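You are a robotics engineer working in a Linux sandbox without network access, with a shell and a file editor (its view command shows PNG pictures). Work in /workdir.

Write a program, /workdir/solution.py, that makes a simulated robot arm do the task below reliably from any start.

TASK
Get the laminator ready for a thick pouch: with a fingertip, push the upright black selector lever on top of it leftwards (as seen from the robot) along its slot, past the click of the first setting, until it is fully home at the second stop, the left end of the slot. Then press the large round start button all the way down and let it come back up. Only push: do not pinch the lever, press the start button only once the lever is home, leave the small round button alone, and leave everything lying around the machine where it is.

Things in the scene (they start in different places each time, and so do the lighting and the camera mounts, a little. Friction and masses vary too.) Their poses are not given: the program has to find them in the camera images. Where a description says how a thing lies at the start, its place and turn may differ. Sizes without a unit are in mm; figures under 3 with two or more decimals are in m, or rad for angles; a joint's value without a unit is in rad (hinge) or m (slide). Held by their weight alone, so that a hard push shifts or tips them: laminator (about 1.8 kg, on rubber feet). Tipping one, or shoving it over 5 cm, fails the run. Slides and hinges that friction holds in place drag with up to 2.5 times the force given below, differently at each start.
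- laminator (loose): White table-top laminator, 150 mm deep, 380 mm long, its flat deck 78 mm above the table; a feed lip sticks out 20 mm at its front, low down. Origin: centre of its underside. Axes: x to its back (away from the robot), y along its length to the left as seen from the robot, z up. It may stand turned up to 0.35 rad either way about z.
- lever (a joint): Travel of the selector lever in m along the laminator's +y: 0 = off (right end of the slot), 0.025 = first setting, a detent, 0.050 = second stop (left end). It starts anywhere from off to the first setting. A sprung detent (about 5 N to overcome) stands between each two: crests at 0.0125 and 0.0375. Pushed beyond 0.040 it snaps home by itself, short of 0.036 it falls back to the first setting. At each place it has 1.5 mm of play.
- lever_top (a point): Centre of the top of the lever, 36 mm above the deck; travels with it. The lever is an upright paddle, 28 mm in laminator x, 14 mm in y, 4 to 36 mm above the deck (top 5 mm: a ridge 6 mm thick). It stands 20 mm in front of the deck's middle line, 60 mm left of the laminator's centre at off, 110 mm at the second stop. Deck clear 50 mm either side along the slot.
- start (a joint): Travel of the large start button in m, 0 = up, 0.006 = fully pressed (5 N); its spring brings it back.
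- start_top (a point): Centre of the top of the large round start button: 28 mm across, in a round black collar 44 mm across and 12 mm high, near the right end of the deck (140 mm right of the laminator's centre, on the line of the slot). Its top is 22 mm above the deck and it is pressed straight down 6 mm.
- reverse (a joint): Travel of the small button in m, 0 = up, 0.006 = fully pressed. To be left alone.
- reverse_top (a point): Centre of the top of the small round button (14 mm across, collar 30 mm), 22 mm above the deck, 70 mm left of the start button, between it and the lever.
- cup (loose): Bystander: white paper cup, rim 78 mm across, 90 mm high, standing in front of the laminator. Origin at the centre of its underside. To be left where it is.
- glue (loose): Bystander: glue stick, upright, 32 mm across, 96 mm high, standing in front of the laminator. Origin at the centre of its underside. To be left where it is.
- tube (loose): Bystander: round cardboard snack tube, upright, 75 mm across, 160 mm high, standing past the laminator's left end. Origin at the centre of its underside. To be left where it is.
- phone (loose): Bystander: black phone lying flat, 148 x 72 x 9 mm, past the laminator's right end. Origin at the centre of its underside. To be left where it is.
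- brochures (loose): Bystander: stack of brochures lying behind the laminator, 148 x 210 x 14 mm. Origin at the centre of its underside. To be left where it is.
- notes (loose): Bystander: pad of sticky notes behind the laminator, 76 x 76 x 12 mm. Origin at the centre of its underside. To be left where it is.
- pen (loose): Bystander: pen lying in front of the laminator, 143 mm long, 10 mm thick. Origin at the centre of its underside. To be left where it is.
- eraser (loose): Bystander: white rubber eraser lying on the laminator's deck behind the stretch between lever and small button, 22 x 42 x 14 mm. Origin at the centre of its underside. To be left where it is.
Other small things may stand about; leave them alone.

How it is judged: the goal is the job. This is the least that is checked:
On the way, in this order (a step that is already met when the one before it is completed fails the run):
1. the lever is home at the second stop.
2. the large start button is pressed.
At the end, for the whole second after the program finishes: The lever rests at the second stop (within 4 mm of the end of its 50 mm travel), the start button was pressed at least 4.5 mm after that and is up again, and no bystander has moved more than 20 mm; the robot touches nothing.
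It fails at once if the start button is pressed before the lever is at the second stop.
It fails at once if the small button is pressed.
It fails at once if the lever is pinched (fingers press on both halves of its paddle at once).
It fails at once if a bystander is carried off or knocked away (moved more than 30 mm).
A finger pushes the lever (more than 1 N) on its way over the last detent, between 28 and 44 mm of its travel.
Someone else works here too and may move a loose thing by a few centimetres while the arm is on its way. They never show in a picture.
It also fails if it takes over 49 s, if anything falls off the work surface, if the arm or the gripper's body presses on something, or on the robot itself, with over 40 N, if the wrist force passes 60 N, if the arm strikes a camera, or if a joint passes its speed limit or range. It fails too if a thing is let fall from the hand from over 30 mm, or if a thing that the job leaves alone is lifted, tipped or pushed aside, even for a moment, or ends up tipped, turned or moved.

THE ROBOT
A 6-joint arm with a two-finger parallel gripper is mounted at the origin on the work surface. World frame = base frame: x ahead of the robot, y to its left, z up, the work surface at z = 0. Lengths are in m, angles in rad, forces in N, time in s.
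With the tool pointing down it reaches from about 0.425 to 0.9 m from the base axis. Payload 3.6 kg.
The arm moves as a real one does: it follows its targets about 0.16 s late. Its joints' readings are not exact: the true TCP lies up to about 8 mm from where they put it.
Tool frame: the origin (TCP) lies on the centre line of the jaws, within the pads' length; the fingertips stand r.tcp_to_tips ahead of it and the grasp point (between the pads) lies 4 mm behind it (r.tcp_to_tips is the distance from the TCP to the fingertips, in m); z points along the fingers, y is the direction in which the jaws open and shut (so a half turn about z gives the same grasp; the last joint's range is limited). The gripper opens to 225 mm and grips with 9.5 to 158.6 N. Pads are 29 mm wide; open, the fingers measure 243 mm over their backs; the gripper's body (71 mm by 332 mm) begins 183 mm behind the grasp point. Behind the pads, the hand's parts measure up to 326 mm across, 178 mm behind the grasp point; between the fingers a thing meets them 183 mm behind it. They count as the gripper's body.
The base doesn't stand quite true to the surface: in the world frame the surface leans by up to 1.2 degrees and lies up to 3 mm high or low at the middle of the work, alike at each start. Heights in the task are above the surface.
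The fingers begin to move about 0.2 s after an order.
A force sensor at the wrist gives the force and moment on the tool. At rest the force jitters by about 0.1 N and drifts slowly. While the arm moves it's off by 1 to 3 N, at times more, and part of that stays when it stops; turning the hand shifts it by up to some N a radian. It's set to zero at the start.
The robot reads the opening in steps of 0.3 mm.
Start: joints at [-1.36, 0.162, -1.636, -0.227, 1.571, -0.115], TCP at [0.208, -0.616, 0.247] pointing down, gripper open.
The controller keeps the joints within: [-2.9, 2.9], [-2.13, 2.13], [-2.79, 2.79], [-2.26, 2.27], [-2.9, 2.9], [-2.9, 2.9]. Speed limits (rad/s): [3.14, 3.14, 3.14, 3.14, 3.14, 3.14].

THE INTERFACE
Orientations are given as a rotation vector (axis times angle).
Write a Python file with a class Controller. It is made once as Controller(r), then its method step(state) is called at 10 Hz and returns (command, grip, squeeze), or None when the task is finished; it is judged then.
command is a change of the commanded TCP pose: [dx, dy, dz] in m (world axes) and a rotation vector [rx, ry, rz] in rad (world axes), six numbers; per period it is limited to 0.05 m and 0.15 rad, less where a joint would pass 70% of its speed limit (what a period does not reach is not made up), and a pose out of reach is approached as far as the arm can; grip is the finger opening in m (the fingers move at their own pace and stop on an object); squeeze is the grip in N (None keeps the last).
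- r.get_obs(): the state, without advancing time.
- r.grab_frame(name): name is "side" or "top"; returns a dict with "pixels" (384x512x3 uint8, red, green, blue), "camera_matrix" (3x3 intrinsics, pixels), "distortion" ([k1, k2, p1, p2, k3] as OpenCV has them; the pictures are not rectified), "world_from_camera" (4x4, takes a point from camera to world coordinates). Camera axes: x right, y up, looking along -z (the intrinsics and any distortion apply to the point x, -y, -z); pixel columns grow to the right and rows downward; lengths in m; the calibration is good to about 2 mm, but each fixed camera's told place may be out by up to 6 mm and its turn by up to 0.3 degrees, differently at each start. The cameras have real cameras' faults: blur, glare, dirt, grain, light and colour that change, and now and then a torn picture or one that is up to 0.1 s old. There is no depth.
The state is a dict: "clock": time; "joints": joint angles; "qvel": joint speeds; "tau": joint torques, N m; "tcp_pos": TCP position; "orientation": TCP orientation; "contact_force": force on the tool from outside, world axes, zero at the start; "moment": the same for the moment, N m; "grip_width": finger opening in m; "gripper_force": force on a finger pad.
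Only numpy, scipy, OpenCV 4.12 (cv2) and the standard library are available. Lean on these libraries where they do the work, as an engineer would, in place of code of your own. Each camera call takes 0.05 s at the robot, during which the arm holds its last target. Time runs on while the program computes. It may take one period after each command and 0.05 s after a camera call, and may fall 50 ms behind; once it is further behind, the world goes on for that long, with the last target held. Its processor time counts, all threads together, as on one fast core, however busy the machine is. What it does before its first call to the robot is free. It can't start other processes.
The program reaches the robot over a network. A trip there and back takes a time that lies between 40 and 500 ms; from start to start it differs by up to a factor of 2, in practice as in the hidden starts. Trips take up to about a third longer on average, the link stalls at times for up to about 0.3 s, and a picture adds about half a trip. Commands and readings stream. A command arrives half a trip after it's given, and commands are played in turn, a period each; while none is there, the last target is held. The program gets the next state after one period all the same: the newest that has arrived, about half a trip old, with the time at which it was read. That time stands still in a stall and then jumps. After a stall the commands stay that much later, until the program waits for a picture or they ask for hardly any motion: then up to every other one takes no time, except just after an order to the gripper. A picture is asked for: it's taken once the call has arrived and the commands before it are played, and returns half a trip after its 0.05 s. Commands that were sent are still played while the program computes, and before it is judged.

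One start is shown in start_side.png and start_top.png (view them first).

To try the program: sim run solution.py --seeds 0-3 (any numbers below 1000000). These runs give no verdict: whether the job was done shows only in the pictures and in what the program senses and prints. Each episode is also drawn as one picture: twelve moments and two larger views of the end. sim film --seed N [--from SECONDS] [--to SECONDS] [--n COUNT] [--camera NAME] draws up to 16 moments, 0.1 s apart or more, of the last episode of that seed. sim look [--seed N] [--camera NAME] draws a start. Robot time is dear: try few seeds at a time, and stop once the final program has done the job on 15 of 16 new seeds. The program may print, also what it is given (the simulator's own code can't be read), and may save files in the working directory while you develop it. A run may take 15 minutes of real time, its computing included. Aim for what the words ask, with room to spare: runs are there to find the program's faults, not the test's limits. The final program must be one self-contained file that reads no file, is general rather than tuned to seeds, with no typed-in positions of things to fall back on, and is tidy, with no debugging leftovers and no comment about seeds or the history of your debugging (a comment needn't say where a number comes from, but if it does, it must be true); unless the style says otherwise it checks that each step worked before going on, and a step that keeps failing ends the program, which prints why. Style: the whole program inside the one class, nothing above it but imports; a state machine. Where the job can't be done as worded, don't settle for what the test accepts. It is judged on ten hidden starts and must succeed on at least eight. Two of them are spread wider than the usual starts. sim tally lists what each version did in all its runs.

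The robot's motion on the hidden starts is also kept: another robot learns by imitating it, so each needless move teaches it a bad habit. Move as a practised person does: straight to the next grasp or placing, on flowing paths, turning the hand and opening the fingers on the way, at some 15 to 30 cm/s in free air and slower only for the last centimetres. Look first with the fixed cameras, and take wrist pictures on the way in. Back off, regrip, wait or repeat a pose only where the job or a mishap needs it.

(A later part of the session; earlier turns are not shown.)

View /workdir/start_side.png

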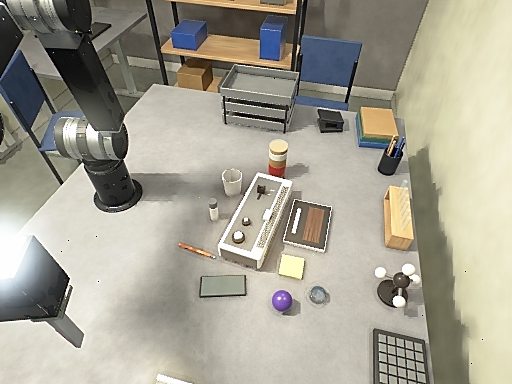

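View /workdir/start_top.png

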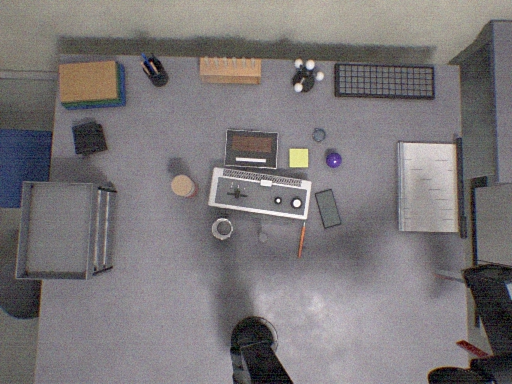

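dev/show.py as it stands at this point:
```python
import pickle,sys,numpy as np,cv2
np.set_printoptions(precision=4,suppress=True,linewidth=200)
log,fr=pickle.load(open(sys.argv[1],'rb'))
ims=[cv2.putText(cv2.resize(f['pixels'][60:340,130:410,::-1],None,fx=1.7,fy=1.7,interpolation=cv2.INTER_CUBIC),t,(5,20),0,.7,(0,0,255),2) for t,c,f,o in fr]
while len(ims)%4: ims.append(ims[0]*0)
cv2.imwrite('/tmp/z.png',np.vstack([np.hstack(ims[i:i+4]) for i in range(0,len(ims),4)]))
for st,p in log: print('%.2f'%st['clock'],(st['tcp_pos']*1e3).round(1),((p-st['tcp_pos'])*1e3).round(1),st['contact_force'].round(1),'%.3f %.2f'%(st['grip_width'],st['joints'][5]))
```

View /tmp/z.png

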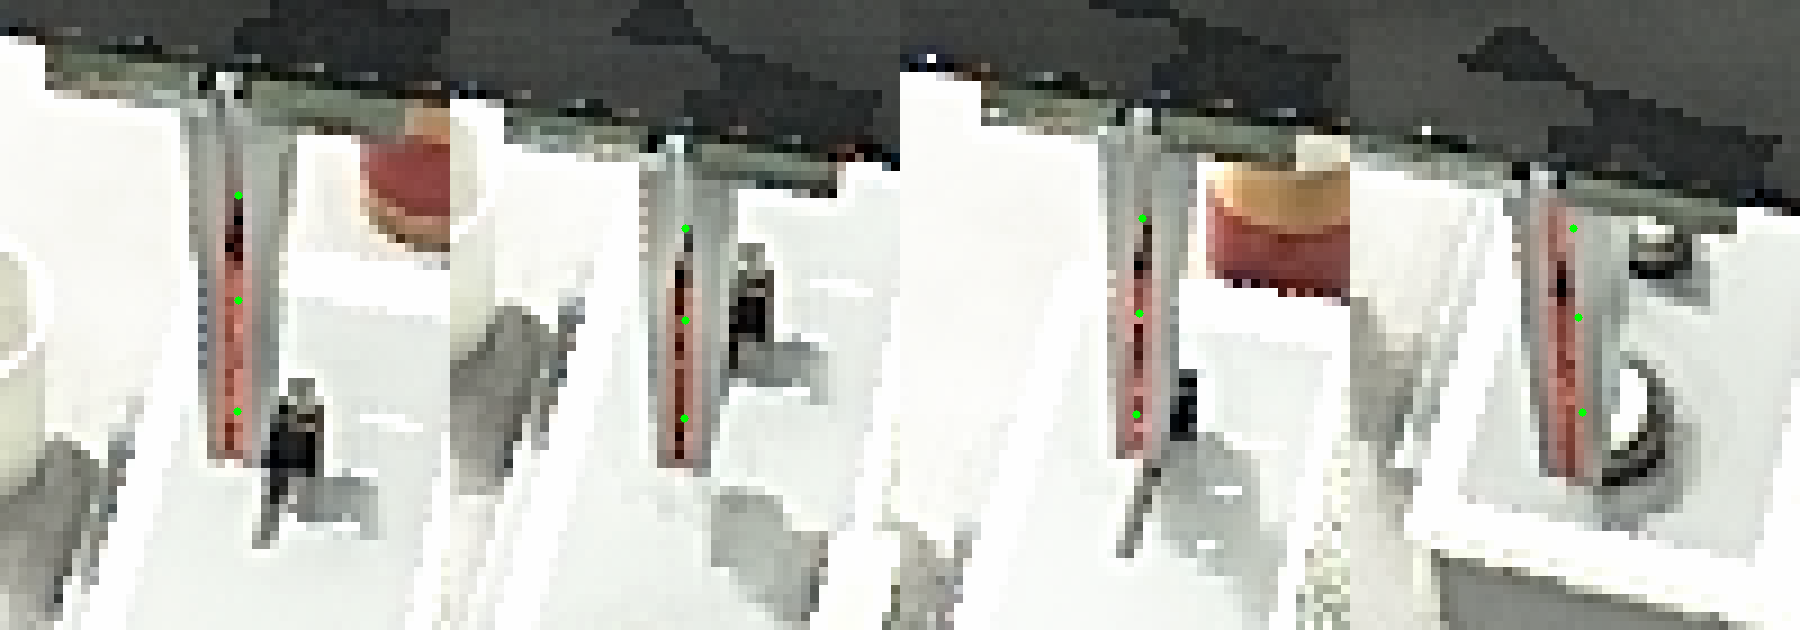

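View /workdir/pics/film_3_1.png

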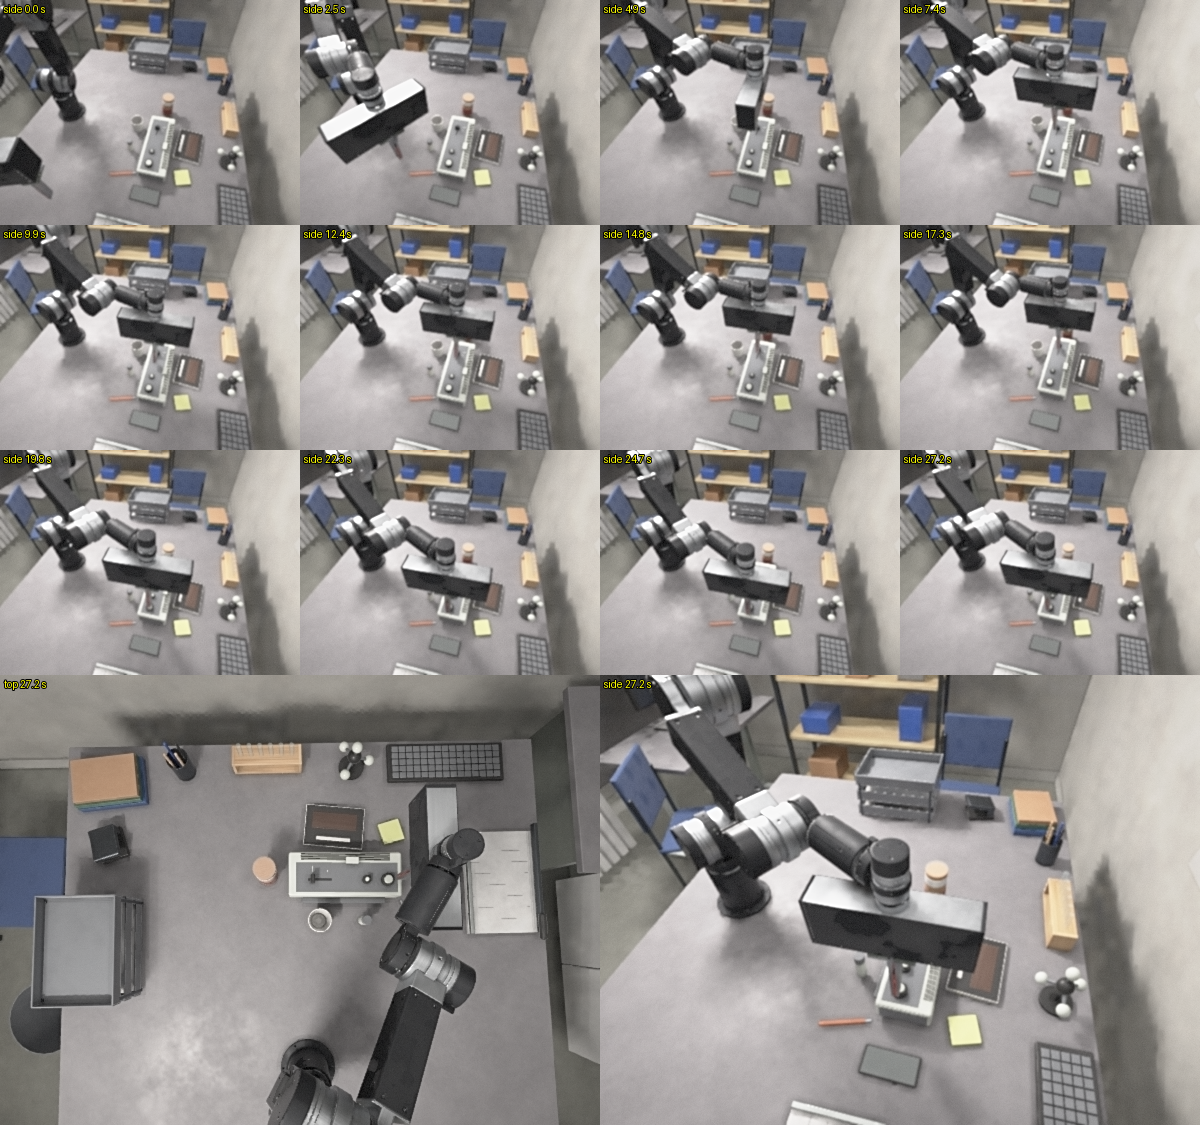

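```bash
cd /workdir; cat > solution.py <<'E'
import cv2
import numpy as np
from scipy.optimize import minimize
from scipy.spatial.transform import Rotation


class Controller:
    """Pushes the laminator's lever home, then presses its start button.

    The shut fingers serve as one fingertip. The states, in their usual order:

        find > travel > aim > lower > push > cross > check > descend > press > release

    A failed push or press leads back to `check`, which looks again and decides what is
    left to do. A state returns this period's motion, or None once it has named its successor.

    Lengths are in m. "Deck" coordinates are the laminator's axes with z = 0 on its deck.
    """

    DT = 0.1
    SQUEEZE = 40.0
    MAX_TRIES = 3

    # Laminator, in deck coordinates.
    DECK_HEIGHT = 0.078
    SLOT_X = -0.020
    LEVER_OFF_Y = 0.060
    LEVER_HALF = (0.014, 0.007)
    LEVER_HOME = 0.050
    START_Y = -0.140
    REVERSE_Y = -0.070
    BUTTON_TOP = 0.022
    BUTTON_STROKE = 0.006

    # Hand and motion.
    PAD_HALF_WIDTH = 0.0145
    PAD_LENGTH = 0.070
    MIN_RADIUS = 0.52
    WRIST_LIMIT = 2.7
    HOVER_HEIGHT = 0.060
    PUSH_HEIGHT = 0.019
    PUSH_SLOPE = 0.08
    AIR_SPEED = 0.28
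    PUSH_SPEED = 0.018
    TOUCH_SPEED = 0.015
    PRESS_SPEED = 0.005
    ACCELERATION = 0.5
    LAG = 0.3

    # Forces in N.
    LEVER_TOUCH = 2.0
    LEVER_FREE = 1.5
    BUTTON_TOUCH = 1.2
    BUTTON_BOTTOM = 9.0
    COLLISION = 15.0

    # Vision: pictures are resampled onto the plane of the deck, over the arm's reach.
    RES = 0.002
    MAP_ORIGIN = np.array([0.10, -0.65])
    MAP_SIZE = (520, 650)
    MODEL_HALF = np.array([0.068, 0.184])
    MIN_SCORE = {"top": 0.55, "side": 0.35, "pads": 0.5}

    def __init__(self, r):
        self.r = r
        self.state = self.find
        self.obs = None
        self.target = None                  # commanded position of the fingertip
        self.heading = None                 # commanded direction of the jaws
        self.path = []                      # (position, heading) for each coming period
        self.pose = None                    # laminator x, y, yaw as the top camera has it
        self.lever = None                   # lever travel as last seen
        self.offset = np.zeros(3)           # from the top camera's world to the arm's readings
        self.offset_cov = None
        self.force_zero = np.zeros(3)
        self.contact = None                 # how far along the stroke the finger first touched
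        self.loaded = False
        self.pressed = False
        self.failures = {}

    def step(self, state):
        self.obs = state
        while self.state is not None:
            motion = self.state()
            if motion is not None:
                return motion, 0.0, self.SQUEEZE
        return None

    # ---------------------------------------------------------------- states

    def find(self):
        """Locate the laminator and its lever while the arm is out of the picture."""
        view = self.take_view("top")
        reach = self.MAP_ORIGIN + np.array(self.MAP_SIZE) * self.RES / 2
        rough = self.search(view, np.r_[reach, 0.0], span=0.34, turn=1.0)
        pose, score = self.refine(view, rough)
        lever = self.read_lever(view, pose)
        if score < self.MIN_SCORE["top"] or lever is None:
            return self.retry(self.find, "the laminator is not to be seen")
        self.pose, self.lever = pose, lever
        self.target = self.tip()
        jaws = Rotation.from_rotvec(self.obs["orientation"]).apply([0, 1, 0])
        self.heading = np.arctan2(jaws[1], jaws[0])
        self.set_out()

    def travel(self):
        """Swing to just above and right of the lever, shutting and turning the hand on the way."""
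        if self.path:
            return self.follow()
        self.state = self.aim

    def aim(self):
        """Look again, as the laminator may have been moved, and line the fingertip up with it."""
        if self.relocate() is None:
            return self.retry(self.aim, "the laminator is lost from sight")
        self.sight_fingertip()
        self.force_zero = self.obs["contact_force"]
        end = self.beside_lever(0.009, self.PUSH_HEIGHT)
        corner = self.beside_lever(0.022, self.PUSH_HEIGHT)
        above = self.beside_lever(0.022, self.HOVER_HEIGHT - 0.010)
        self.plan([above, corner, end], 0.10, self.PUSH_SPEED)
        self.state = self.lower

    def lower(self):
        """Come down to the right of the lever and curve into the push."""
        if self.force()[2] > self.COLLISION / 2:
            return self.give_up_push("the finger landed on something beside the lever")
        if self.path:
            return self.follow()
        self.contact, self.loaded = None, False
        self.state = self.push

    def push(self):
        """Push along the slot until the lever clicks over the last detent and runs ahead.

        The laminator slides at about the force the detent takes, so it is the fall of the
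        force that ends the push, never its rise. A slight downward slope loads the feet.
        """
        along = self.axis(1)
        resistance = -self.force() @ along
        travel = (self.tip() - self.beside_lever(0.0, 0.0)) @ along + self.lever
        if self.contact is None and resistance > self.LEVER_TOUCH:
            self.contact = travel
            miss = travel - self.lever - 0.002
            self.update_offset(along[None], [self.offset @ along + miss], 0.0025)
            travel -= miss
        if travel > 0.6 * self.LEVER_HOME and resistance > self.LEVER_TOUCH:
            self.loaded = True
        if self.loaded and resistance < self.LEVER_FREE:
            return self.leave_lever()
        if np.linalg.norm(self.force()) > self.COLLISION:
            return self.give_up_push("the lever is blocked")
        if travel > self.LEVER_HOME + 0.006:
            return self.give_up_push("the lever did not click")
        return self.creep(along - [0, 0, self.PUSH_SLOPE], self.PUSH_SPEED)

    def cross(self):
        """Arc over to above the start button."""
        if self.path:
            return self.follow()
        self.state = self.check

    def check(self):
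        """Go on to the button only if the picture shows the lever at home."""
        view = self.relocate()
        lever = None if view is None else self.read_lever(view, self.pose)
        if lever is None:
            return self.retry(self.check, "the lever is not to be seen")
        self.lever = lever
        if lever < 0.8 * self.LEVER_HOME:
            self.retry(self.travel, "the lever is not home")
            return self.set_out() if self.state else None
        self.force_zero = self.obs["contact_force"]
        self.plan([self.over_button(0.020), self.over_button(0.010)], 0.08, self.TOUCH_SPEED)
        self.state = self.descend

    def descend(self):
        """Come down to just above the start button."""
        if self.path and self.force()[2] < self.BUTTON_BOTTOM / 2:
            return self.follow()
        self.contact = None
        self.state = self.press

    def press(self):
        """Feel for the button, ride its spring down and stop on its hard bottom."""
        depth = self.over_button(0.0)[2] - self.tip()[2]
        force = self.force()[2]
        if force < self.BUTTON_TOUCH:
            self.contact = None
        elif self.contact is None:
            self.contact = depth
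        if force > self.BUTTON_BOTTOM:
            self.pressed = depth - self.contact > self.BUTTON_STROKE / 2
            return self.leave_button()
        if depth > self.BUTTON_STROKE + 0.014:
            return self.leave_button()
        if self.contact is None:
            return self.creep(np.array([0, 0, -1.0]), self.TOUCH_SPEED)
        return self.creep(np.array([0, 0, -1.0]), self.PRESS_SPEED)

    def release(self):
        """Lift off so that the button comes back up."""
        if self.path:
            return self.follow()
        if not self.pressed:
            return self.retry(self.check, "the start button did not give way")
        if self.tip()[2] < self.over_button(0.015)[2]:
            return np.zeros(6)
        print("Done: the lever is home and the start button has been pressed.")
        self.state = None

    # ----------------------------------------------------------- transitions

    def retry(self, state, why):
        """Go to `state`, or end the program if this fault keeps coming back."""
        self.failures[why] = self.failures.get(why, 0) + 1
        if self.failures[why] < self.MAX_TRIES:
            print(f"Trying again: {why}.")
            self.state = state
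        else:
            print(f"Stopping after {self.MAX_TRIES} tries: {why}.")
            self.state = None

    def set_out(self):
        """Plan the way to the lever, keeping high until near it and clear of the arm's base."""
        end = self.beside_lever(0.025, self.HOVER_HEIGHT)
        via = [self.target + share * (end - self.target) for share in (0.35, 0.85)]
        for point in via:
            point[:2] *= max(1.0, self.MIN_RADIUS / np.hypot(*point[:2]))
            point[2] = self.target[2]
        self.plan(via + [end], self.AIR_SPEED)
        self.state = self.travel

    def give_up_push(self, why):
        print(f"Backing off: {why}.")
        self.leave_lever()

    def leave_lever(self):
        """Plan the way back from the lever, up, and over to the start button."""
        end = self.over_button(self.HOVER_HEIGHT - self.BUTTON_TOP)
        back = self.target - 0.035 * self.axis(1) + [0, 0, 0.050]
        self.plan([back, end + 0.06 * self.axis(1) + [0, 0, 0.015], end], self.AIR_SPEED)
        self.state = self.cross

    def leave_button(self):
        self.plan([self.target + [0, 0, 0.045]], 0.15)
        self.state = self.release

    # ---------------------------------------------------------------- motion

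    def tip(self):
        return self.obs["tcp_pos"] - [0, 0, self.r.tcp_to_tips]

    def force(self):
        return self.obs["contact_force"] - self.force_zero

    def axis(self, index):
        """One of the laminator's axes in the world."""
        return self.turned(self.pose[2])[:, index]

    def goal(self, y, z):
        """Fingertip position for a point over the line of the slot and the buttons."""
        return self.to_world(self.pose, [self.SLOT_X, y, z]) + self.offset

    def beside_lever(self, gap, height):
        face = self.LEVER_OFF_Y + self.lever - self.LEVER_HALF[1]
        return self.goal(face - self.PAD_HALF_WIDTH - gap, height)

    def over_button(self, gap):
        return self.goal(self.START_Y, self.BUTTON_TOP + gap)

    def turn_to(self, end):
        """Least turn that sets the jaws across the slot, where the hand hides little from the cameras."""
        turn = (self.pose[2] - self.heading + np.pi / 2) % np.pi - np.pi / 2
        swing = np.arctan2(end[1], end[0]) - np.arctan2(self.target[1], self.target[0])
        wrist = self.obs["joints"][5] + swing - turn
        return turn + np.pi * np.sign(wrist) if abs(wrist) > self.WRIST_LIMIT else turn

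    def plan(self, points, speed, end_speed=0.0):
        """Lay a Bezier curve from the present target through the control points, one step a period."""
        curve = np.array([self.target, *points])[:, None]
        share = np.linspace(0, 1, 200)[:, None]
        while len(curve) > 1:
            curve = curve[:-1] * (1 - share) + curve[1:] * share
        curve = curve[0]
        arc = np.r_[0, np.cumsum(np.linalg.norm(np.diff(curve, axis=0), axis=1))]
        room = np.minimum(2 * self.ACCELERATION * arc,
                          self.ACCELERATION * (arc[-1] - arc) + end_speed ** 2)
        pace = np.minimum(speed, np.sqrt(room))
        clock = np.r_[0, np.cumsum(2 * np.diff(arc) / (pace[:-1] + pace[1:]))]
        ticks = np.linspace(0, clock[-1], int(np.ceil(clock[-1] / self.DT)) + 1)[1:]
        positions = np.column_stack([np.interp(ticks, clock, c) for c in curve.T])
        headings = self.heading + self.turn_to(curve[-1]) * np.interp(ticks, clock, arc) / arc[-1]
        self.path = list(zip(positions, headings))

    def follow(self):
        return self.move(*self.path.pop(0))

    def creep(self, direction, speed):
        """Advance slowly, never far ahead of the last reading, so a stalled link cannot ram the finger."""
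        lead = (self.target - self.tip()) @ direction
        advance = np.clip(speed * self.LAG + 0.001 - lead, 0.0, speed * self.DT)
        return self.move(self.target + advance * direction, self.heading)

    def move(self, position, heading):
        command = np.r_[position - self.target, 0.0, 0.0, heading - self.heading]
        self.target, self.heading = position, heading
        return command

    def update_offset(self, rows, values, sigma):
        """Kalman update of the offset with measurements of `rows @ offset`."""
        cov = self.offset_cov
        gain = cov @ rows.T @ np.linalg.inv(rows @ cov @ rows.T + sigma ** 2 * np.eye(len(rows)))
        self.offset = self.offset + gain @ (values - rows @ self.offset)
        self.offset_cov = cov - gain @ rows @ cov

    # ---------------------------------------------------------------- vision

    @staticmethod
    def turned(yaw):
        return Rotation.from_rotvec([0, 0, yaw]).as_matrix()

    def to_world(self, pose, points):
        return np.asarray(points) @ self.turned(pose[2]).T + [pose[0], pose[1], self.DECK_HEIGHT]

    @staticmethod
    def resample(frame, image, origin, across, down, size):
        """The image on a plane in the world: pixel (col, row) lies at origin + col * across + row * down."""
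        camera = np.asarray(frame["world_from_camera"])
        plane = np.column_stack([across, down, origin - camera[:3, 3]])
        homography = np.diag([1.0, -1.0, -1.0]) @ camera[:3, :3].T @ plane
        maps = cv2.initUndistortRectifyMap(
            np.asarray(frame["camera_matrix"]), np.asarray(frame["distortion"], float),
            np.linalg.inv(homography), np.eye(3), size, cv2.CV_32FC1)
        return cv2.remap(image, *maps, cv2.INTER_LINEAR, borderMode=cv2.BORDER_REPLICATE)

    @staticmethod
    def detail(image):
        """Band-pass and compress a grey image, so that light, shade and glare count for little."""
        band = cv2.GaussianBlur(image, (0, 0), 1.2) - cv2.GaussianBlur(image, (0, 0), 4.0)
        return np.tanh(band / 30.0)

    @staticmethod
    def box(x, y, z):
        return np.array([[a, b, c] for a in x for b in y for c in z])

    @staticmethod
    def cylinder(x, y, radius, z):
        angles = np.linspace(0, 2 * np.pi, 20, endpoint=False)
        return np.array([[x + radius * np.cos(a), y + radius * np.sin(a), c] for a in angles for c in z])

    @staticmethod
    def paint(image, solid, eye, deck, origin, res, value):
        """Fill the part of the plane z = deck that a convex solid hides from the eye."""
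        flat = eye[:2] + (solid[:, :2] - eye[:2]) * (eye[2] - deck) / (eye[2] - solid[:, 2:])
        hull = cv2.convexHull(np.round((flat - origin) / res * 16).astype(np.int32))
        cv2.fillConvexPoly(image, hull, value, shift=4)

    def arm_solids(self):
        """Rough convex hulls of the fingers, the gripper's body, the forearm and the elbow."""
        tip = self.tip()
        hand = Rotation.from_rotvec(self.obs["orientation"])
        jaw = self.obs["grip_width"] / 2 + 0.028
        arm = self.turned(np.arctan2(tip[1], tip[0]))
        return [tip + hand.apply(self.box((-0.025, 0.025), (-jaw, jaw), (0.012, -0.19))),
                tip + hand.apply(self.box((-0.045, 0.045), (-0.175, 0.175), (-0.18, -0.32))),
                tip + self.box((-0.26, 0.055), (-0.055, 0.055), (0.32, 0.47)) @ arm.T,
                tip + self.box((-0.45, -0.22), (-0.11, 0.09), (0.25, 0.45)) @ arm.T]

    def take_view(self, name):
        """Take a picture and map it onto the plane of the deck, leaving out what the arm hides."""
        frame = self.r.grab_frame(name)
        self.obs = self.r.get_obs()
        eye = np.asarray(frame["world_from_camera"])[:3, 3]
        grey = cv2.cvtColor(frame["pixels"], cv2.COLOR_RGB2GRAY).astype(np.float32)
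        plan = self.resample(frame, grey, np.r_[self.MAP_ORIGIN, self.DECK_HEIGHT],
                             [self.RES, 0, 0], [0, self.RES, 0], self.MAP_SIZE)
        seen = np.ones_like(plan)
        for solid in self.arm_solids():
            self.paint(seen, solid, eye, self.DECK_HEIGHT, self.MAP_ORIGIN, self.RES, 0.0)
        return {"frame": frame, "eye": eye, "grey": grey, "seen": seen,
                "detail": self.detail(plan) * seen}

    def model(self, pose, eye):
        """Draw the laminator's top as the eye would see it on the plane of the deck."""
        eye = (eye - self.to_world(pose, [0, 0, 0])) @ self.turned(pose[2])
        parts = [(self.box((-0.061, 0.036), (-0.175, 0.163), (0,)), 140),       # grey panel
                 (self.box((0.045, 0.072), (-0.149, 0.149), (0,)), 150),        # vents
                 (self.box((-0.024, -0.016), (0.046, 0.124), (0,)), 70)]        # slot
        for y, collar, button in ((self.REVERSE_Y, 0.015, 0.007), (self.START_Y, 0.022, 0.014)):
            parts.append((self.cylinder(self.SLOT_X, y, collar, (0, 0.012)), 40))
            parts.append((self.cylinder(self.SLOT_X, y, button, (0.016, self.BUTTON_TOP)), 240))
        fine = self.RES / 4
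        width, height = np.round(2 * self.MODEL_HALF / fine).astype(int) + 1
        image = np.full((height, width), 240, np.float32)
        for solid, shade in parts:
            self.paint(image, solid, eye, 0.0, -self.MODEL_HALF, fine, shade)
        return self.detail(cv2.pyrDown(cv2.pyrDown(image)))

    def cut_out(self, image, pose, half, res):
        """The patch of a deck map that reaches `half` each way from a pose, in that pose's axes."""
        turn = self.turned(pose[2])[:2, :2]
        corner = pose[:2] - turn @ half - self.MAP_ORIGIN
        size = tuple(np.round(2 * half / res).astype(int) + 1)
        return cv2.warpAffine(image, np.column_stack([turn * res, corner]) / self.RES, size,
                              flags=cv2.INTER_LINEAR | cv2.WARP_INVERSE_MAP)

    def search(self, view, around, span, turn):
        """The best rough pose within `span` m and `turn` rad of a pose."""
        model = self.model(around, view["eye"])[::2, ::2]
        res = 2 * self.RES
        span = res * round(span / res)
        best, found = -np.inf, around
        for yaw in around[2] + np.linspace(-turn, turn, 2 * round(turn / 0.05) + 1):
            patch = self.cut_out(view["detail"], np.r_[around[:2], yaw], self.MODEL_HALF + span, res)
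            _, score, _, at = cv2.minMaxLoc(cv2.matchTemplate(patch, model, cv2.TM_CCORR))
            if score > best:
                shift = self.turned(yaw)[:2, :2] @ (np.array(at) * res - span)
                best, found = score, np.r_[around[:2] + shift, yaw]
        return found

    def refine(self, view, rough, free=3):
        """Fit the first `free` pose coordinates by correlation; returns the pose and its score."""
        model = self.model(rough, view["eye"])
        seen = self.cut_out(view["seen"], rough, self.MODEL_HALF, self.RES) > 0.5
        if seen.mean() < 0.15:
            return rough, 0.0
        model = model[seen] / np.linalg.norm(model[seen])
        units = np.diag([0.002, 0.002, 0.015])[:, :free]

        def misfit(change):
            patch = self.cut_out(view["detail"], rough + units @ change, self.MODEL_HALF, self.RES)[seen]
            return -patch @ model / (np.linalg.norm(patch) + 1e-6)

        simplex = np.vstack([np.zeros(free), np.eye(free)])
        fit = minimize(misfit, simplex[0], method="Nelder-Mead",
                       options={"initial_simplex": simplex, "xatol": 0.1, "fatol": 1e-3, "maxfev": 80})
        return rough + units @ fit.x, -fit.fun

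    def relocate(self):
        """Update the laminator's pose from a new top picture; returns the view, or None if it is not found."""
        view = self.take_view("top")
        pose, score = self.refine(view, self.search(view, self.pose, span=0.08, turn=0.3))
        if score < self.MIN_SCORE["top"]:
            return None
        self.pose = pose
        return view

    def read_lever(self, view, pose):
        """The lever's travel, from the darkest place along the slot; None if it cannot be made out."""
        res, margin = 0.001, 0.020
        size = (round(2 * self.LEVER_HALF[0] / res) + 1, round((self.LEVER_HOME + 2 * margin) / res) + 1)
        corner = [self.SLOT_X - self.LEVER_HALF[0], self.LEVER_OFF_Y - margin, 0.022]
        axes = self.turned(pose[2]) * res
        strip = self.resample(view["frame"], view["grey"], self.to_world(pose, corner),
                              axes[:, 0], axes[:, 1], size)
        profile = cv2.GaussianBlur(strip, (0, 0), 3.5).mean(axis=1)
        travel = np.argmin(profile) * res - margin
        middle = self.to_world(pose, [self.SLOT_X, self.LEVER_OFF_Y + travel, 0.0])
        seen = self.cut_out(view["seen"], np.r_[middle[:2], pose[2]], np.array(self.LEVER_HALF), self.RES)
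        distinct = profile.min() < 0.85 * np.percentile(profile, 75)
        in_slot = -0.007 < travel < self.LEVER_HOME + 0.007
        return travel if distinct and in_slot and seen.mean() > 0.5 else None

    def find_pads(self, frame):
        """How far from where the arm's readings put them the red pads appear; None if they are not seen."""
        res, span, half = 0.001, 0.024, 0.014
        pixels = frame["pixels"].astype(np.float32)
        redness = pixels[..., 0] - pixels[..., 1]
        across, up = self.axis(0), np.array([0, 0, 1.0])
        edge = self.tip() - self.PAD_HALF_WIDTH * self.axis(1)
        x, z = np.meshgrid(np.arange(-half, half + res / 2, res), np.arange(-half, 0.045, res))
        stripe = cv2.GaussianBlur(((abs(x) < 0.0045) & (z > 0)).astype(np.float32), (0, 0), 2.0)
        size = tuple(np.array(stripe.shape[::-1]) + 2 * round(span / res))
        patch = self.resample(frame, redness, edge - (span + half) * (across + up), res * across, res * up, size)
        _, score, _, at = cv2.minMaxLoc(cv2.matchTemplate(patch, stripe, cv2.TM_CCOEFF_NORMED))
        if score < self.MIN_SCORE["pads"]:
            return None
        return (at[0] * res - span) * across + (at[1] * res - span) * up

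    def sight_fingertip(self):
        """Measure the offset across the side camera's line of sight.

        The fingertip and the laminator are found in the same picture, so the errors of the
        camera's mount and of the joint readings drop out.
        """
        self.offset, self.offset_cov = np.zeros(3), np.diag([0.007, 0.007, 0.004]) ** 2
        view = self.take_view("side")
        pose, score = self.refine(view, self.search(view, self.pose, span=0.028, turn=0.0), free=2)
        if score < self.MIN_SCORE["side"]:
            return
        pads = self.find_pads(view["frame"])
        shift = np.r_[pose[:2] - self.pose[:2], 0.0] - (0.0 if pads is None else pads)
        across_sight = np.linalg.svd([self.tip() - view["eye"]])[2][1:]
        self.update_offset(across_sight, across_sight @ shift, 0.007 if pads is None else 0.002)
E
cat > dev/off0.py <<'E'
import sys,pickle,time; sys.path.insert(0,'.')
import numpy as np,cv2
from solution import Controller
np.set_printoptions(precision=4,suppress=True)
log,fr=pickle.load(open('data/v0_2.pkl','rb'))
class R:
    tcp_to_tips=.008
    def grab_frame(s,n): s.o=s.cur[n][1]; return s.cur[n][0]
    def get_obs(s): return s.o
r=R(); c=Controller(r); ims=[]
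for i in range(0,len(fr),2):
    r.cur={fr[k][1]:fr[k][2:] for k in(i,i+1)}; tag=fr[i][0]
    t=time.process_time()
    if i==0: c.find(); print(c.pose,c.lever,len(c.path),time.process_time()-t)
    t=time.process_time();v=c.take_view('top'); p,s=c.refine(v,c.search(v,c.pose,.08,.3)); t=time.process_time()-t; c.pose=p
    w=c.take_view('side'); q,s2=c.refine(w,c.search(w,p,.028,0),2)
    print(tag,p,round(s,2),c.read_lever(v,p),'t %.3f'%t,'side',q-p,round(s2,2),c.find_pads(w['frame']))
    ims.append(np.vstack([x.T[::-1,::-1] for u,pp in((v,p),(w,q)) for x in(c.cut_out(u['detail'],pp,c.MODEL_HALF,.002),c.model(pp,u['eye']))]))
cv2.imwrite('/tmp/z.png',cv2.resize((np.vstack([np.hstack(ims[:4]),np.hstack(ims[3:7])])*127+127).astype(np.uint8),None,fx=2,fy=2))
E
OPENBLAS_NUM_THREADS=1 python dev/off0.py
```

View /tmp/z.png

```text
[ 0.6468 -0.161  -0.0099] 0.023000000000000003 33 0.05996980900000004
start [ 0.6468 -0.161  -0.0099] 0.84 0.023000000000000003 t 0.024 side [ 0.0058 -0.0143  0.    ] 0.59 None
hovY [ 0.6465 -0.122  -0.0129] 0.62 None t 0.025 side [ 0.0065 -0.0109  0.    ] 0.23 [-0.003  0.    -0.024]
hovX [ 0.6471 -0.1624 -0.0068] 0.85 0.023000000000000003 t 0.023 side [ 0.0053 -0.0137  0.    ] 0.61 [ 0.002 -0.    -0.005]
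lowX [ 0.6468 -0.1622 -0.0092] 0.85 0.022000000000000002 t 0.022 side [ 0.005 -0.013  0.   ] 0.66 [ 0.002 -0.    -0.007]
pushed [ 0.6455 -0.1273 -0.0246] 0.9 None t 0.021 side [ 0.0058 -0.0141  0.    ] 0.68 [ 0.003  -0.0001 -0.005 ]
btn [ 0.6454 -0.1274 -0.0252] 0.84 0.047 t 0.022 side [ 0.0056 -0.0122  0.    ] 0.59 [-0.001  0.    -0.014]
pressed [ 0.6459 -0.128  -0.0256] 0.84 0.048 t 0.022 side [ 0.0075 -0.0202  0.    ] 0.0 [-0.001  0.    -0.013]
```

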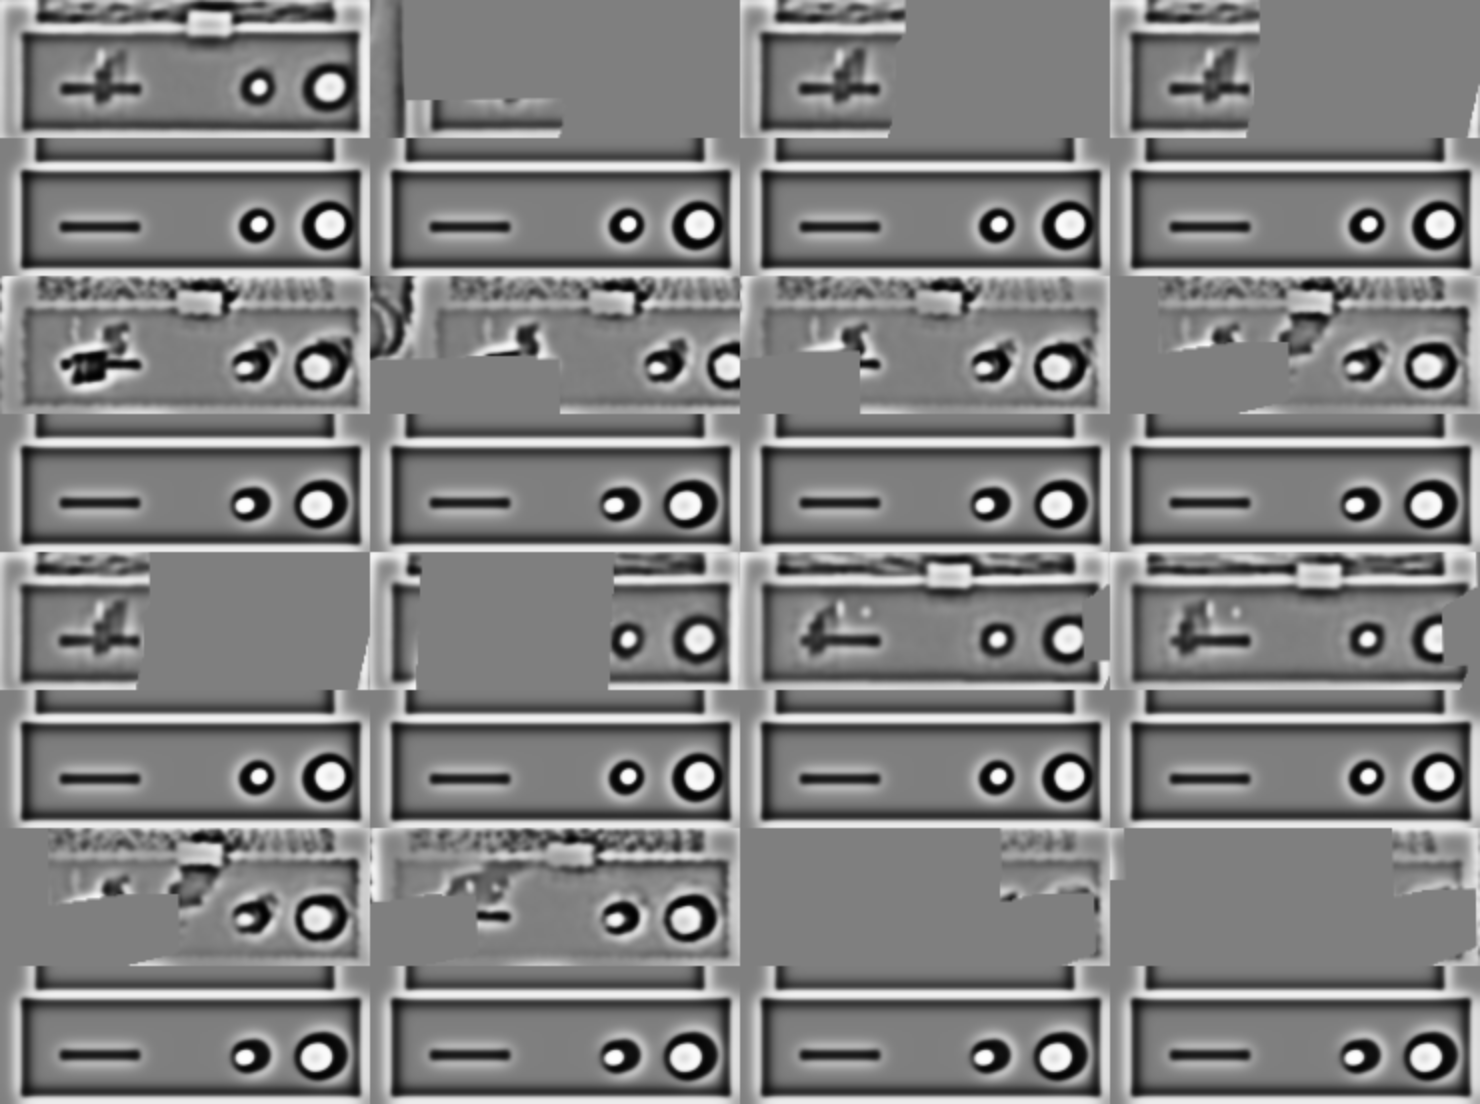

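```bash
cd /workdir; cat > dev/tail.py <<'E'


import pickle, time
_Base = Controller
class Controller(_Base):
    def __init__(s, r):
        super().__init__(r); s.log=[]; s.fr=[]; s.ev=[]
        np.set_printoptions(precision=1,suppress=True)
    def note(s,*a): print('%.2f'%s.obs['clock'],*a)
    def take_view(s,name):
        v=super().take_view(name); s.fr.append((s.state.__name__,name,v['frame'],s.obs,s.pose)); s.cam=name; return v
    def refine(s,v,rough,free=3):
        p,sc=super().refine(v,rough,free); s.note(s.state.__name__,s.cam,p*1e3 if s.pose is None else (p-s.pose)*1e3,'%.2f'%sc); return p,sc
    def read_lever(s,v,p):
        l=super().read_lever(v,p); s.note('lever',l and round(l*1e3,1)); return l
    def find_pads(s,f):
        l=super().find_pads(f); s.note('pads',None if l is None else l*1e3); return l
    def update_offset(s,rows,vals,sig):
        inn=(vals-rows@s.offset)*1e3; super().update_offset(rows,vals,sig); s.note('offset',s.offset*1e3,'innov',inn)
    def step(s,st):
        c=super().step(st)
        nm=s.state.__name__ if s.state else 'end'
        if s.pose is not None:
            R=s.turned(s.pose[2]); s.log.append((st['clock'],nm,(st['tcp_pos']-[0,0,.008]-s.to_world(s.pose,[0,0,0])-s.offset)@R,(st['contact_force']-s.force_zero)@R,st,s.target.copy()))
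        if c is None:
            s.state=s.check; s.take_view('top'); s.take_view('side'); s.state=None
            k='%d_%d'%(s.pose[0]*1e3,s.pose[1]*1e3) if s.pose is not None else 'x'
            fn='/workdir/data/r_%d_%s.pkl'%(time.time()%1e6,k); pickle.dump((s.log,s.fr),open(fn,'wb')); print(fn)
        return c
E
cat > dev/plot.py <<'E'
import pickle,sys,numpy as np
for fn in sys.argv[1:]:
    log,fr=pickle.load(open(fn,'rb')); print(fn)
    print(' push y:Fy/Fz/Fx',' '.join('%.1f:%.1f/%.1f/%.1f'%(l[2][1]*1e3-38.5,-l[3][1],l[3][2],l[3][0]) for i,l in enumerate(log) if 'push' in [m[1] for m in log[max(0,i-4):i+2]]))
    print(' press z:Fz',' '.join('%.1f:%.1f'%(l[2][2]*1e3,l[3][2]) for i,l in enumerate(log) if 'press' in [m[1] for m in log[max(0,i-5):i+2]]))
    t={}
    for l in log: t.setdefault(l[1],round(l[0],1))
    print(' ',t)
E
cat solution.py dev/tail.py > dev/logged.py; sim run dev/logged.py --seeds 1-3; python dev/plot.py data/r_*
```

```text
seed 1: ran (13.87 s, 0.05 s of it while the program computed)
  peaks (forces smoothed over 0.04 s; joint_speed as a share of its limit): {'wrist_N': 21.17, 'joint_speed': 0.2}
  printed:
    0.10 find top [ 646.8 -161.    -9.9] 0.84
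    0.10 lever 23.0
    3.57 aim top [-0.6 -0.5 -4.5] 0.85
    3.67 aim side [  6.4 -14.3   0. ] 0.61
    3.67 pads [ 1. -0. -6.]
    3.67 offset [ 3.9 -7.6 -2. ] innov [-4.2 -7.9]
    5.78 offset [ 3.4 -3.4 -5.3] innov [6.4]
    9.21 check top [ 0.3  7.7 -1.7] 0.82
    9.21 lever 44.0
    Done: the lever is home and the start button has been pressed.
    /workdir/data/r_214630_646_-153.pkl
seed 2: ran (15.02 s)
  peaks (forces smoothed over 0.04 s; joint_speed as a share of its limit): {'wrist_N': 22.17, 'joint_speed': 0.28}
  printed:
    0.21 find top [ 676.9 -125.2 -680.5] 0.82
    0.21 lever -2.0
    3.74 aim top [ 0.7  1.2 -3.4] 0.82
    3.88 aim side [-0.9  0.4  0. ] 0.72
    3.88 pads [ 7.  -5.7 13. ]
    3.88 offset [-6.4 -2.7 -0.5] innov [-6.3  4.1]
    6.08 offset [-5.6  0.9 -3.3] innov [6.]
    10.13 check top [-0.4 -1.   3.4] 0.78
    10.13 lever 44.0
    Done: the lever is home and the start button has been pressed.
    /workdir/data/r_214631_677_-125.pkl
seed 3: ran (16.67 s, 0.05 s of it while the program computed)
  peaks (forces smoothed over 0.04 s; joint_speed as a share of its limit): {'wrist_N': 27.82, 'joint_speed': 0.18}
  printed:
    0.12 find top [566.4 -30.5 395.5] 0.86
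    0.12 lever 1.0
    3.72 aim top [-0.3  0.1 -3.6] 0.89
    3.88 aim side [2.6 0.6 0. ] 0.83
    3.88 pads [ 3.7  1.5 -7. ]
    3.88 offset [-2.1  3.5  1.1] innov [1.6 4. ]
    5.97 offset [-3.2  7.1 -1.6] innov [5.4]
    11.28 check top [-3.8 10.1 -4.4] 0.81
    11.28 lever 46.0
    Done: the lever is home and the start button has been pressed.
    /workdir/data/r_214632_562_-20.pkl
seed 1 drawn, picture: /workdir/pics/film_6_1.png
seed 2 drawn, picture: /workdir/pics/film_6_2.png
seed 3 drawn, picture: /workdir/pics/film_6_3.png
3 run
data/r_214630_646_-153.pkl
 push y:Fy/Fz/Fx 4.4:1.2/-0.2/-0.2 6.4:0.4/-0.4/-0.2 9.5:-0.0/-0.2/0.3 12.1:-0.4/-0.1/0.1 13.6:0.1/0.2/-0.0 15.4:0.2/0.2/-0.1 17.1:0.3/0.3/-0.1 19.0:-0.1/0.2/-0.2 20.9:0.1/0.3/-0.2 22.7:0.0/0.3/0.2 24.7:0.2/0.2/-0.3 26.5:-0.1/0.1/-0.2 28.3:-0.0/0.2/-0.2 30.0:1.5/1.5/-0.6 27.3:3.8/2.1/-1.2 28.3:7.0/-3.4/1.2 29.8:7.8/-1.6/-0.2 31.3:8.0/-0.6/0.3 32.7:8.2/-0.1/-0.1 34.1:8.4/0.1/-0.2 35.4:8.5/0.8/-0.5 36.9:8.4/1.6/-0.5 38.2:7.0/3.4/-1.7 39.7:6.3/4.5/-2.5 41.2:5.2/5.6/-3.2 42.6:4.4/4.9/-2.0 44.4:3.7/4.0/-1.2 45.9:2.8/3.6/-0.5 48.0:2.0/2.1/-0.7 50.6:0.8/0.6/0.2 52.5:-0.0/0.2/-0.3 53.3:-0.4/0.2/-0.1 53.3:-2.1/1.5/1.1
 press z:Fz 47.9:-0.0 40.4:-0.3 35.7:-0.8 33.5:-0.9 32.5:-0.0 31.2:0.3 29.6:-0.1 28.0:0.0 26.6:0.0 25.1:-0.2 23.5:1.9 22.1:2.6 21.1:3.2 20.7:3.4 20.2:3.8 19.7:4.2 19.2:4.3 18.8:4.6 18.4:10.9 18.3:17.0 18.3:17.5 18.2:20.5 20.1:1.6
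  {'travel': 0.0, 'lower': 3.4, 'push': 4.5, 'cross': 7.3, 'descend': 9.1, 'press': 9.8, 'release': 11.5, 'end': 12.3}
data/r_214631_677_-125.pkl
 push y:Fy/Fz/Fx -19.9:0.1/-0.5/-0.2 -17.3:0.5/-0.5/0.1 -15.4:-0.3/-0.1/0.7 -15.4:-0.3/-0.1/0.7 -11.9:0.3/-0.2/0.1 -11.5:0.4/0.1/0.2 -10.4:0.5/-1.2/-0.6 -8.3:0.2/0.1/0.2 -6.0:-0.0/-0.1/-0.2 -3.9:0.2/-0.1/0.3 -1.8:0.2/0.0/-0.2 0.2:0.2/-0.1/0.2 1.8:0.4/0.1/0.3 3.4:0.4/0.0/0.3 5.1:0.2/-0.1/-0.1 2.8:9.1/8.3/-4.3 4.2:7.5/7.3/-4.1 6.1:6.5/6.0/-2.7 7.9:5.2/4.8/-2.1 9.7:4.5/4.5/-1.7 11.5:3.8/3.1/-0.2 13.4:2.8/2.3/0.5 15.2:1.5/1.3/0.8 17.1:1.0/1.0/0.7 18.7:0.2/-0.1/0.2 21.0:0.0/-0.2/0.1 22.8:1.7/1.4/-0.7 24.4:2.2/2.0/-0.8 26.2:1.8/1.5/-1.1 27.8:8.0/7.0/-3.6 29.4:8.0/7.6/-4.0 31.2:6.8/6.3/-2.9 33.1:5.3/5.0/-2.3 35.0:4.8/4.3/-1.5 36.9:3.8/3.6/-0.5 38.8:2.7/2.9/0.0 40.6:1.9/1.4/0.7 42.6:1.0/0.2/0.6 44.7:0.3/-0.3/-0.1 45.8:-0.5/0.5/0.4 45.1:-0.3/-3.2/0.6
 press z:Fz 48.6:-0.6 41.4:-0.4 36.3:-0.3 33.6:-0.4 32.6:0.3 31.5:0.3 29.9:0.3 28.5:0.3 26.9:0.4 25.5:0.0 23.9:0.0 22.4:0.3 20.9:2.3 19.5:3.2 18.4:3.4 17.9:3.6 17.6:4.2 17.1:4.2 16.6:4.7 16.2:4.7 15.7:9.5 15.6:17.1 15.5:18.9 15.5:21.1 17.2:1.6
  {'travel': 0.0, 'lower': 3.6, 'push': 4.7, 'cross': 8.3, 'descend': 10.0, 'press': 10.7, 'release': 12.6, 'end': 13.4}
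data/r_214632_562_-20.pkl
 push y:Fy/Fz/Fx -18.2:-0.0/-0.3/-0.1 -15.1:0.1/-0.6/-0.2 -11.5:0.2/-0.6/-0.2 -9.3:-0.7/-0.3/0.2 -8.2:0.2/0.2/-0.2 -6.8:0.8/0.1/0.2 -4.9:0.4/-0.0/-0.2 -2.9:0.3/-0.4/0.0 -1.0:0.4/-0.3/0.1 0.5:0.2/-0.2/-0.2 2.3:0.2/0.1/0.0 3.8:0.2/0.4/-0.2 5.7:0.5/0.0/0.2 7.5:-0.1/-0.1/0.0 4.7:6.4/-2.4/0.9 6.2:7.6/-1.8/0.0 7.6:7.7/-0.6/-0.2 8.8:8.1/-0.5/-0.1 10.0:8.1/0.1/-0.2 11.4:8.5/0.8/-0.4 12.6:8.5/1.3/-0.2 13.7:8.8/1.8/-0.2 14.9:8.9/2.2/-0.1 16.1:9.0/2.7/-0.6 17.2:7.9/4.2/-1.3 18.5:6.8/6.1/-2.1 19.6:6.1/6.3/-2.3 20.9:4.9/5.5/-1.3 21.5:5.0/5.3/-1.2 23.4:3.9/4.2/0.5 25.0:3.0/2.7/1.3 26.1:3.2/2.6/0.8 28.3:1.9/1.6/0.2 30.7:0.6/0.8/-0.0 32.4:0.1/-0.2/-0.0 33.8:0.4/0.3/0.0 35.1:1.7/0.1/-0.7 36.9:1.8/1.3/-1.5 38.8:1.9/1.4/-1.5 40.4:6.2/3.2/-3.6 41.7:8.1/4.0/-4.9 43.6:6.7/5.5/-5.2 45.3:5.4/4.8/-4.1 46.9:5.1/4.4/-3.4 48.7:4.3/4.0/-1.9 50.4:2.9/3.3/-0.4 52.4:2.4/2.5/0.5 54.5:1.3/1.0/0.4 56.2:0.3/0.2/-0.2 57.6:-0.0/0.3/0.3 57.5:1.0/2.4/1.6
 press z:Fz 49.0:-0.2 42.3:-0.2 37.3:-0.6 33.8:-0.4 32.9:0.3 32.4:0.7 31.2:0.6 29.7:0.4 28.0:0.5 26.6:0.5 25.1:0.7 23.5:0.3 22.3:0.4 20.8:0.4 19.3:2.1 17.7:3.0 16.5:3.5 16.1:3.9 15.8:3.8 15.4:4.3 15.0:4.8 14.5:4.8 14.0:5.1 13.7:13.2 13.5:21.1 13.5:23.4 13.4:25.3 14.6:2.3
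  {'travel': 0.0, 'lower': 3.6, 'push': 4.7, 'cross': 9.3, 'descend': 11.1, 'press': 11.9, 'release': 14.1, 'end': 14.9}
```

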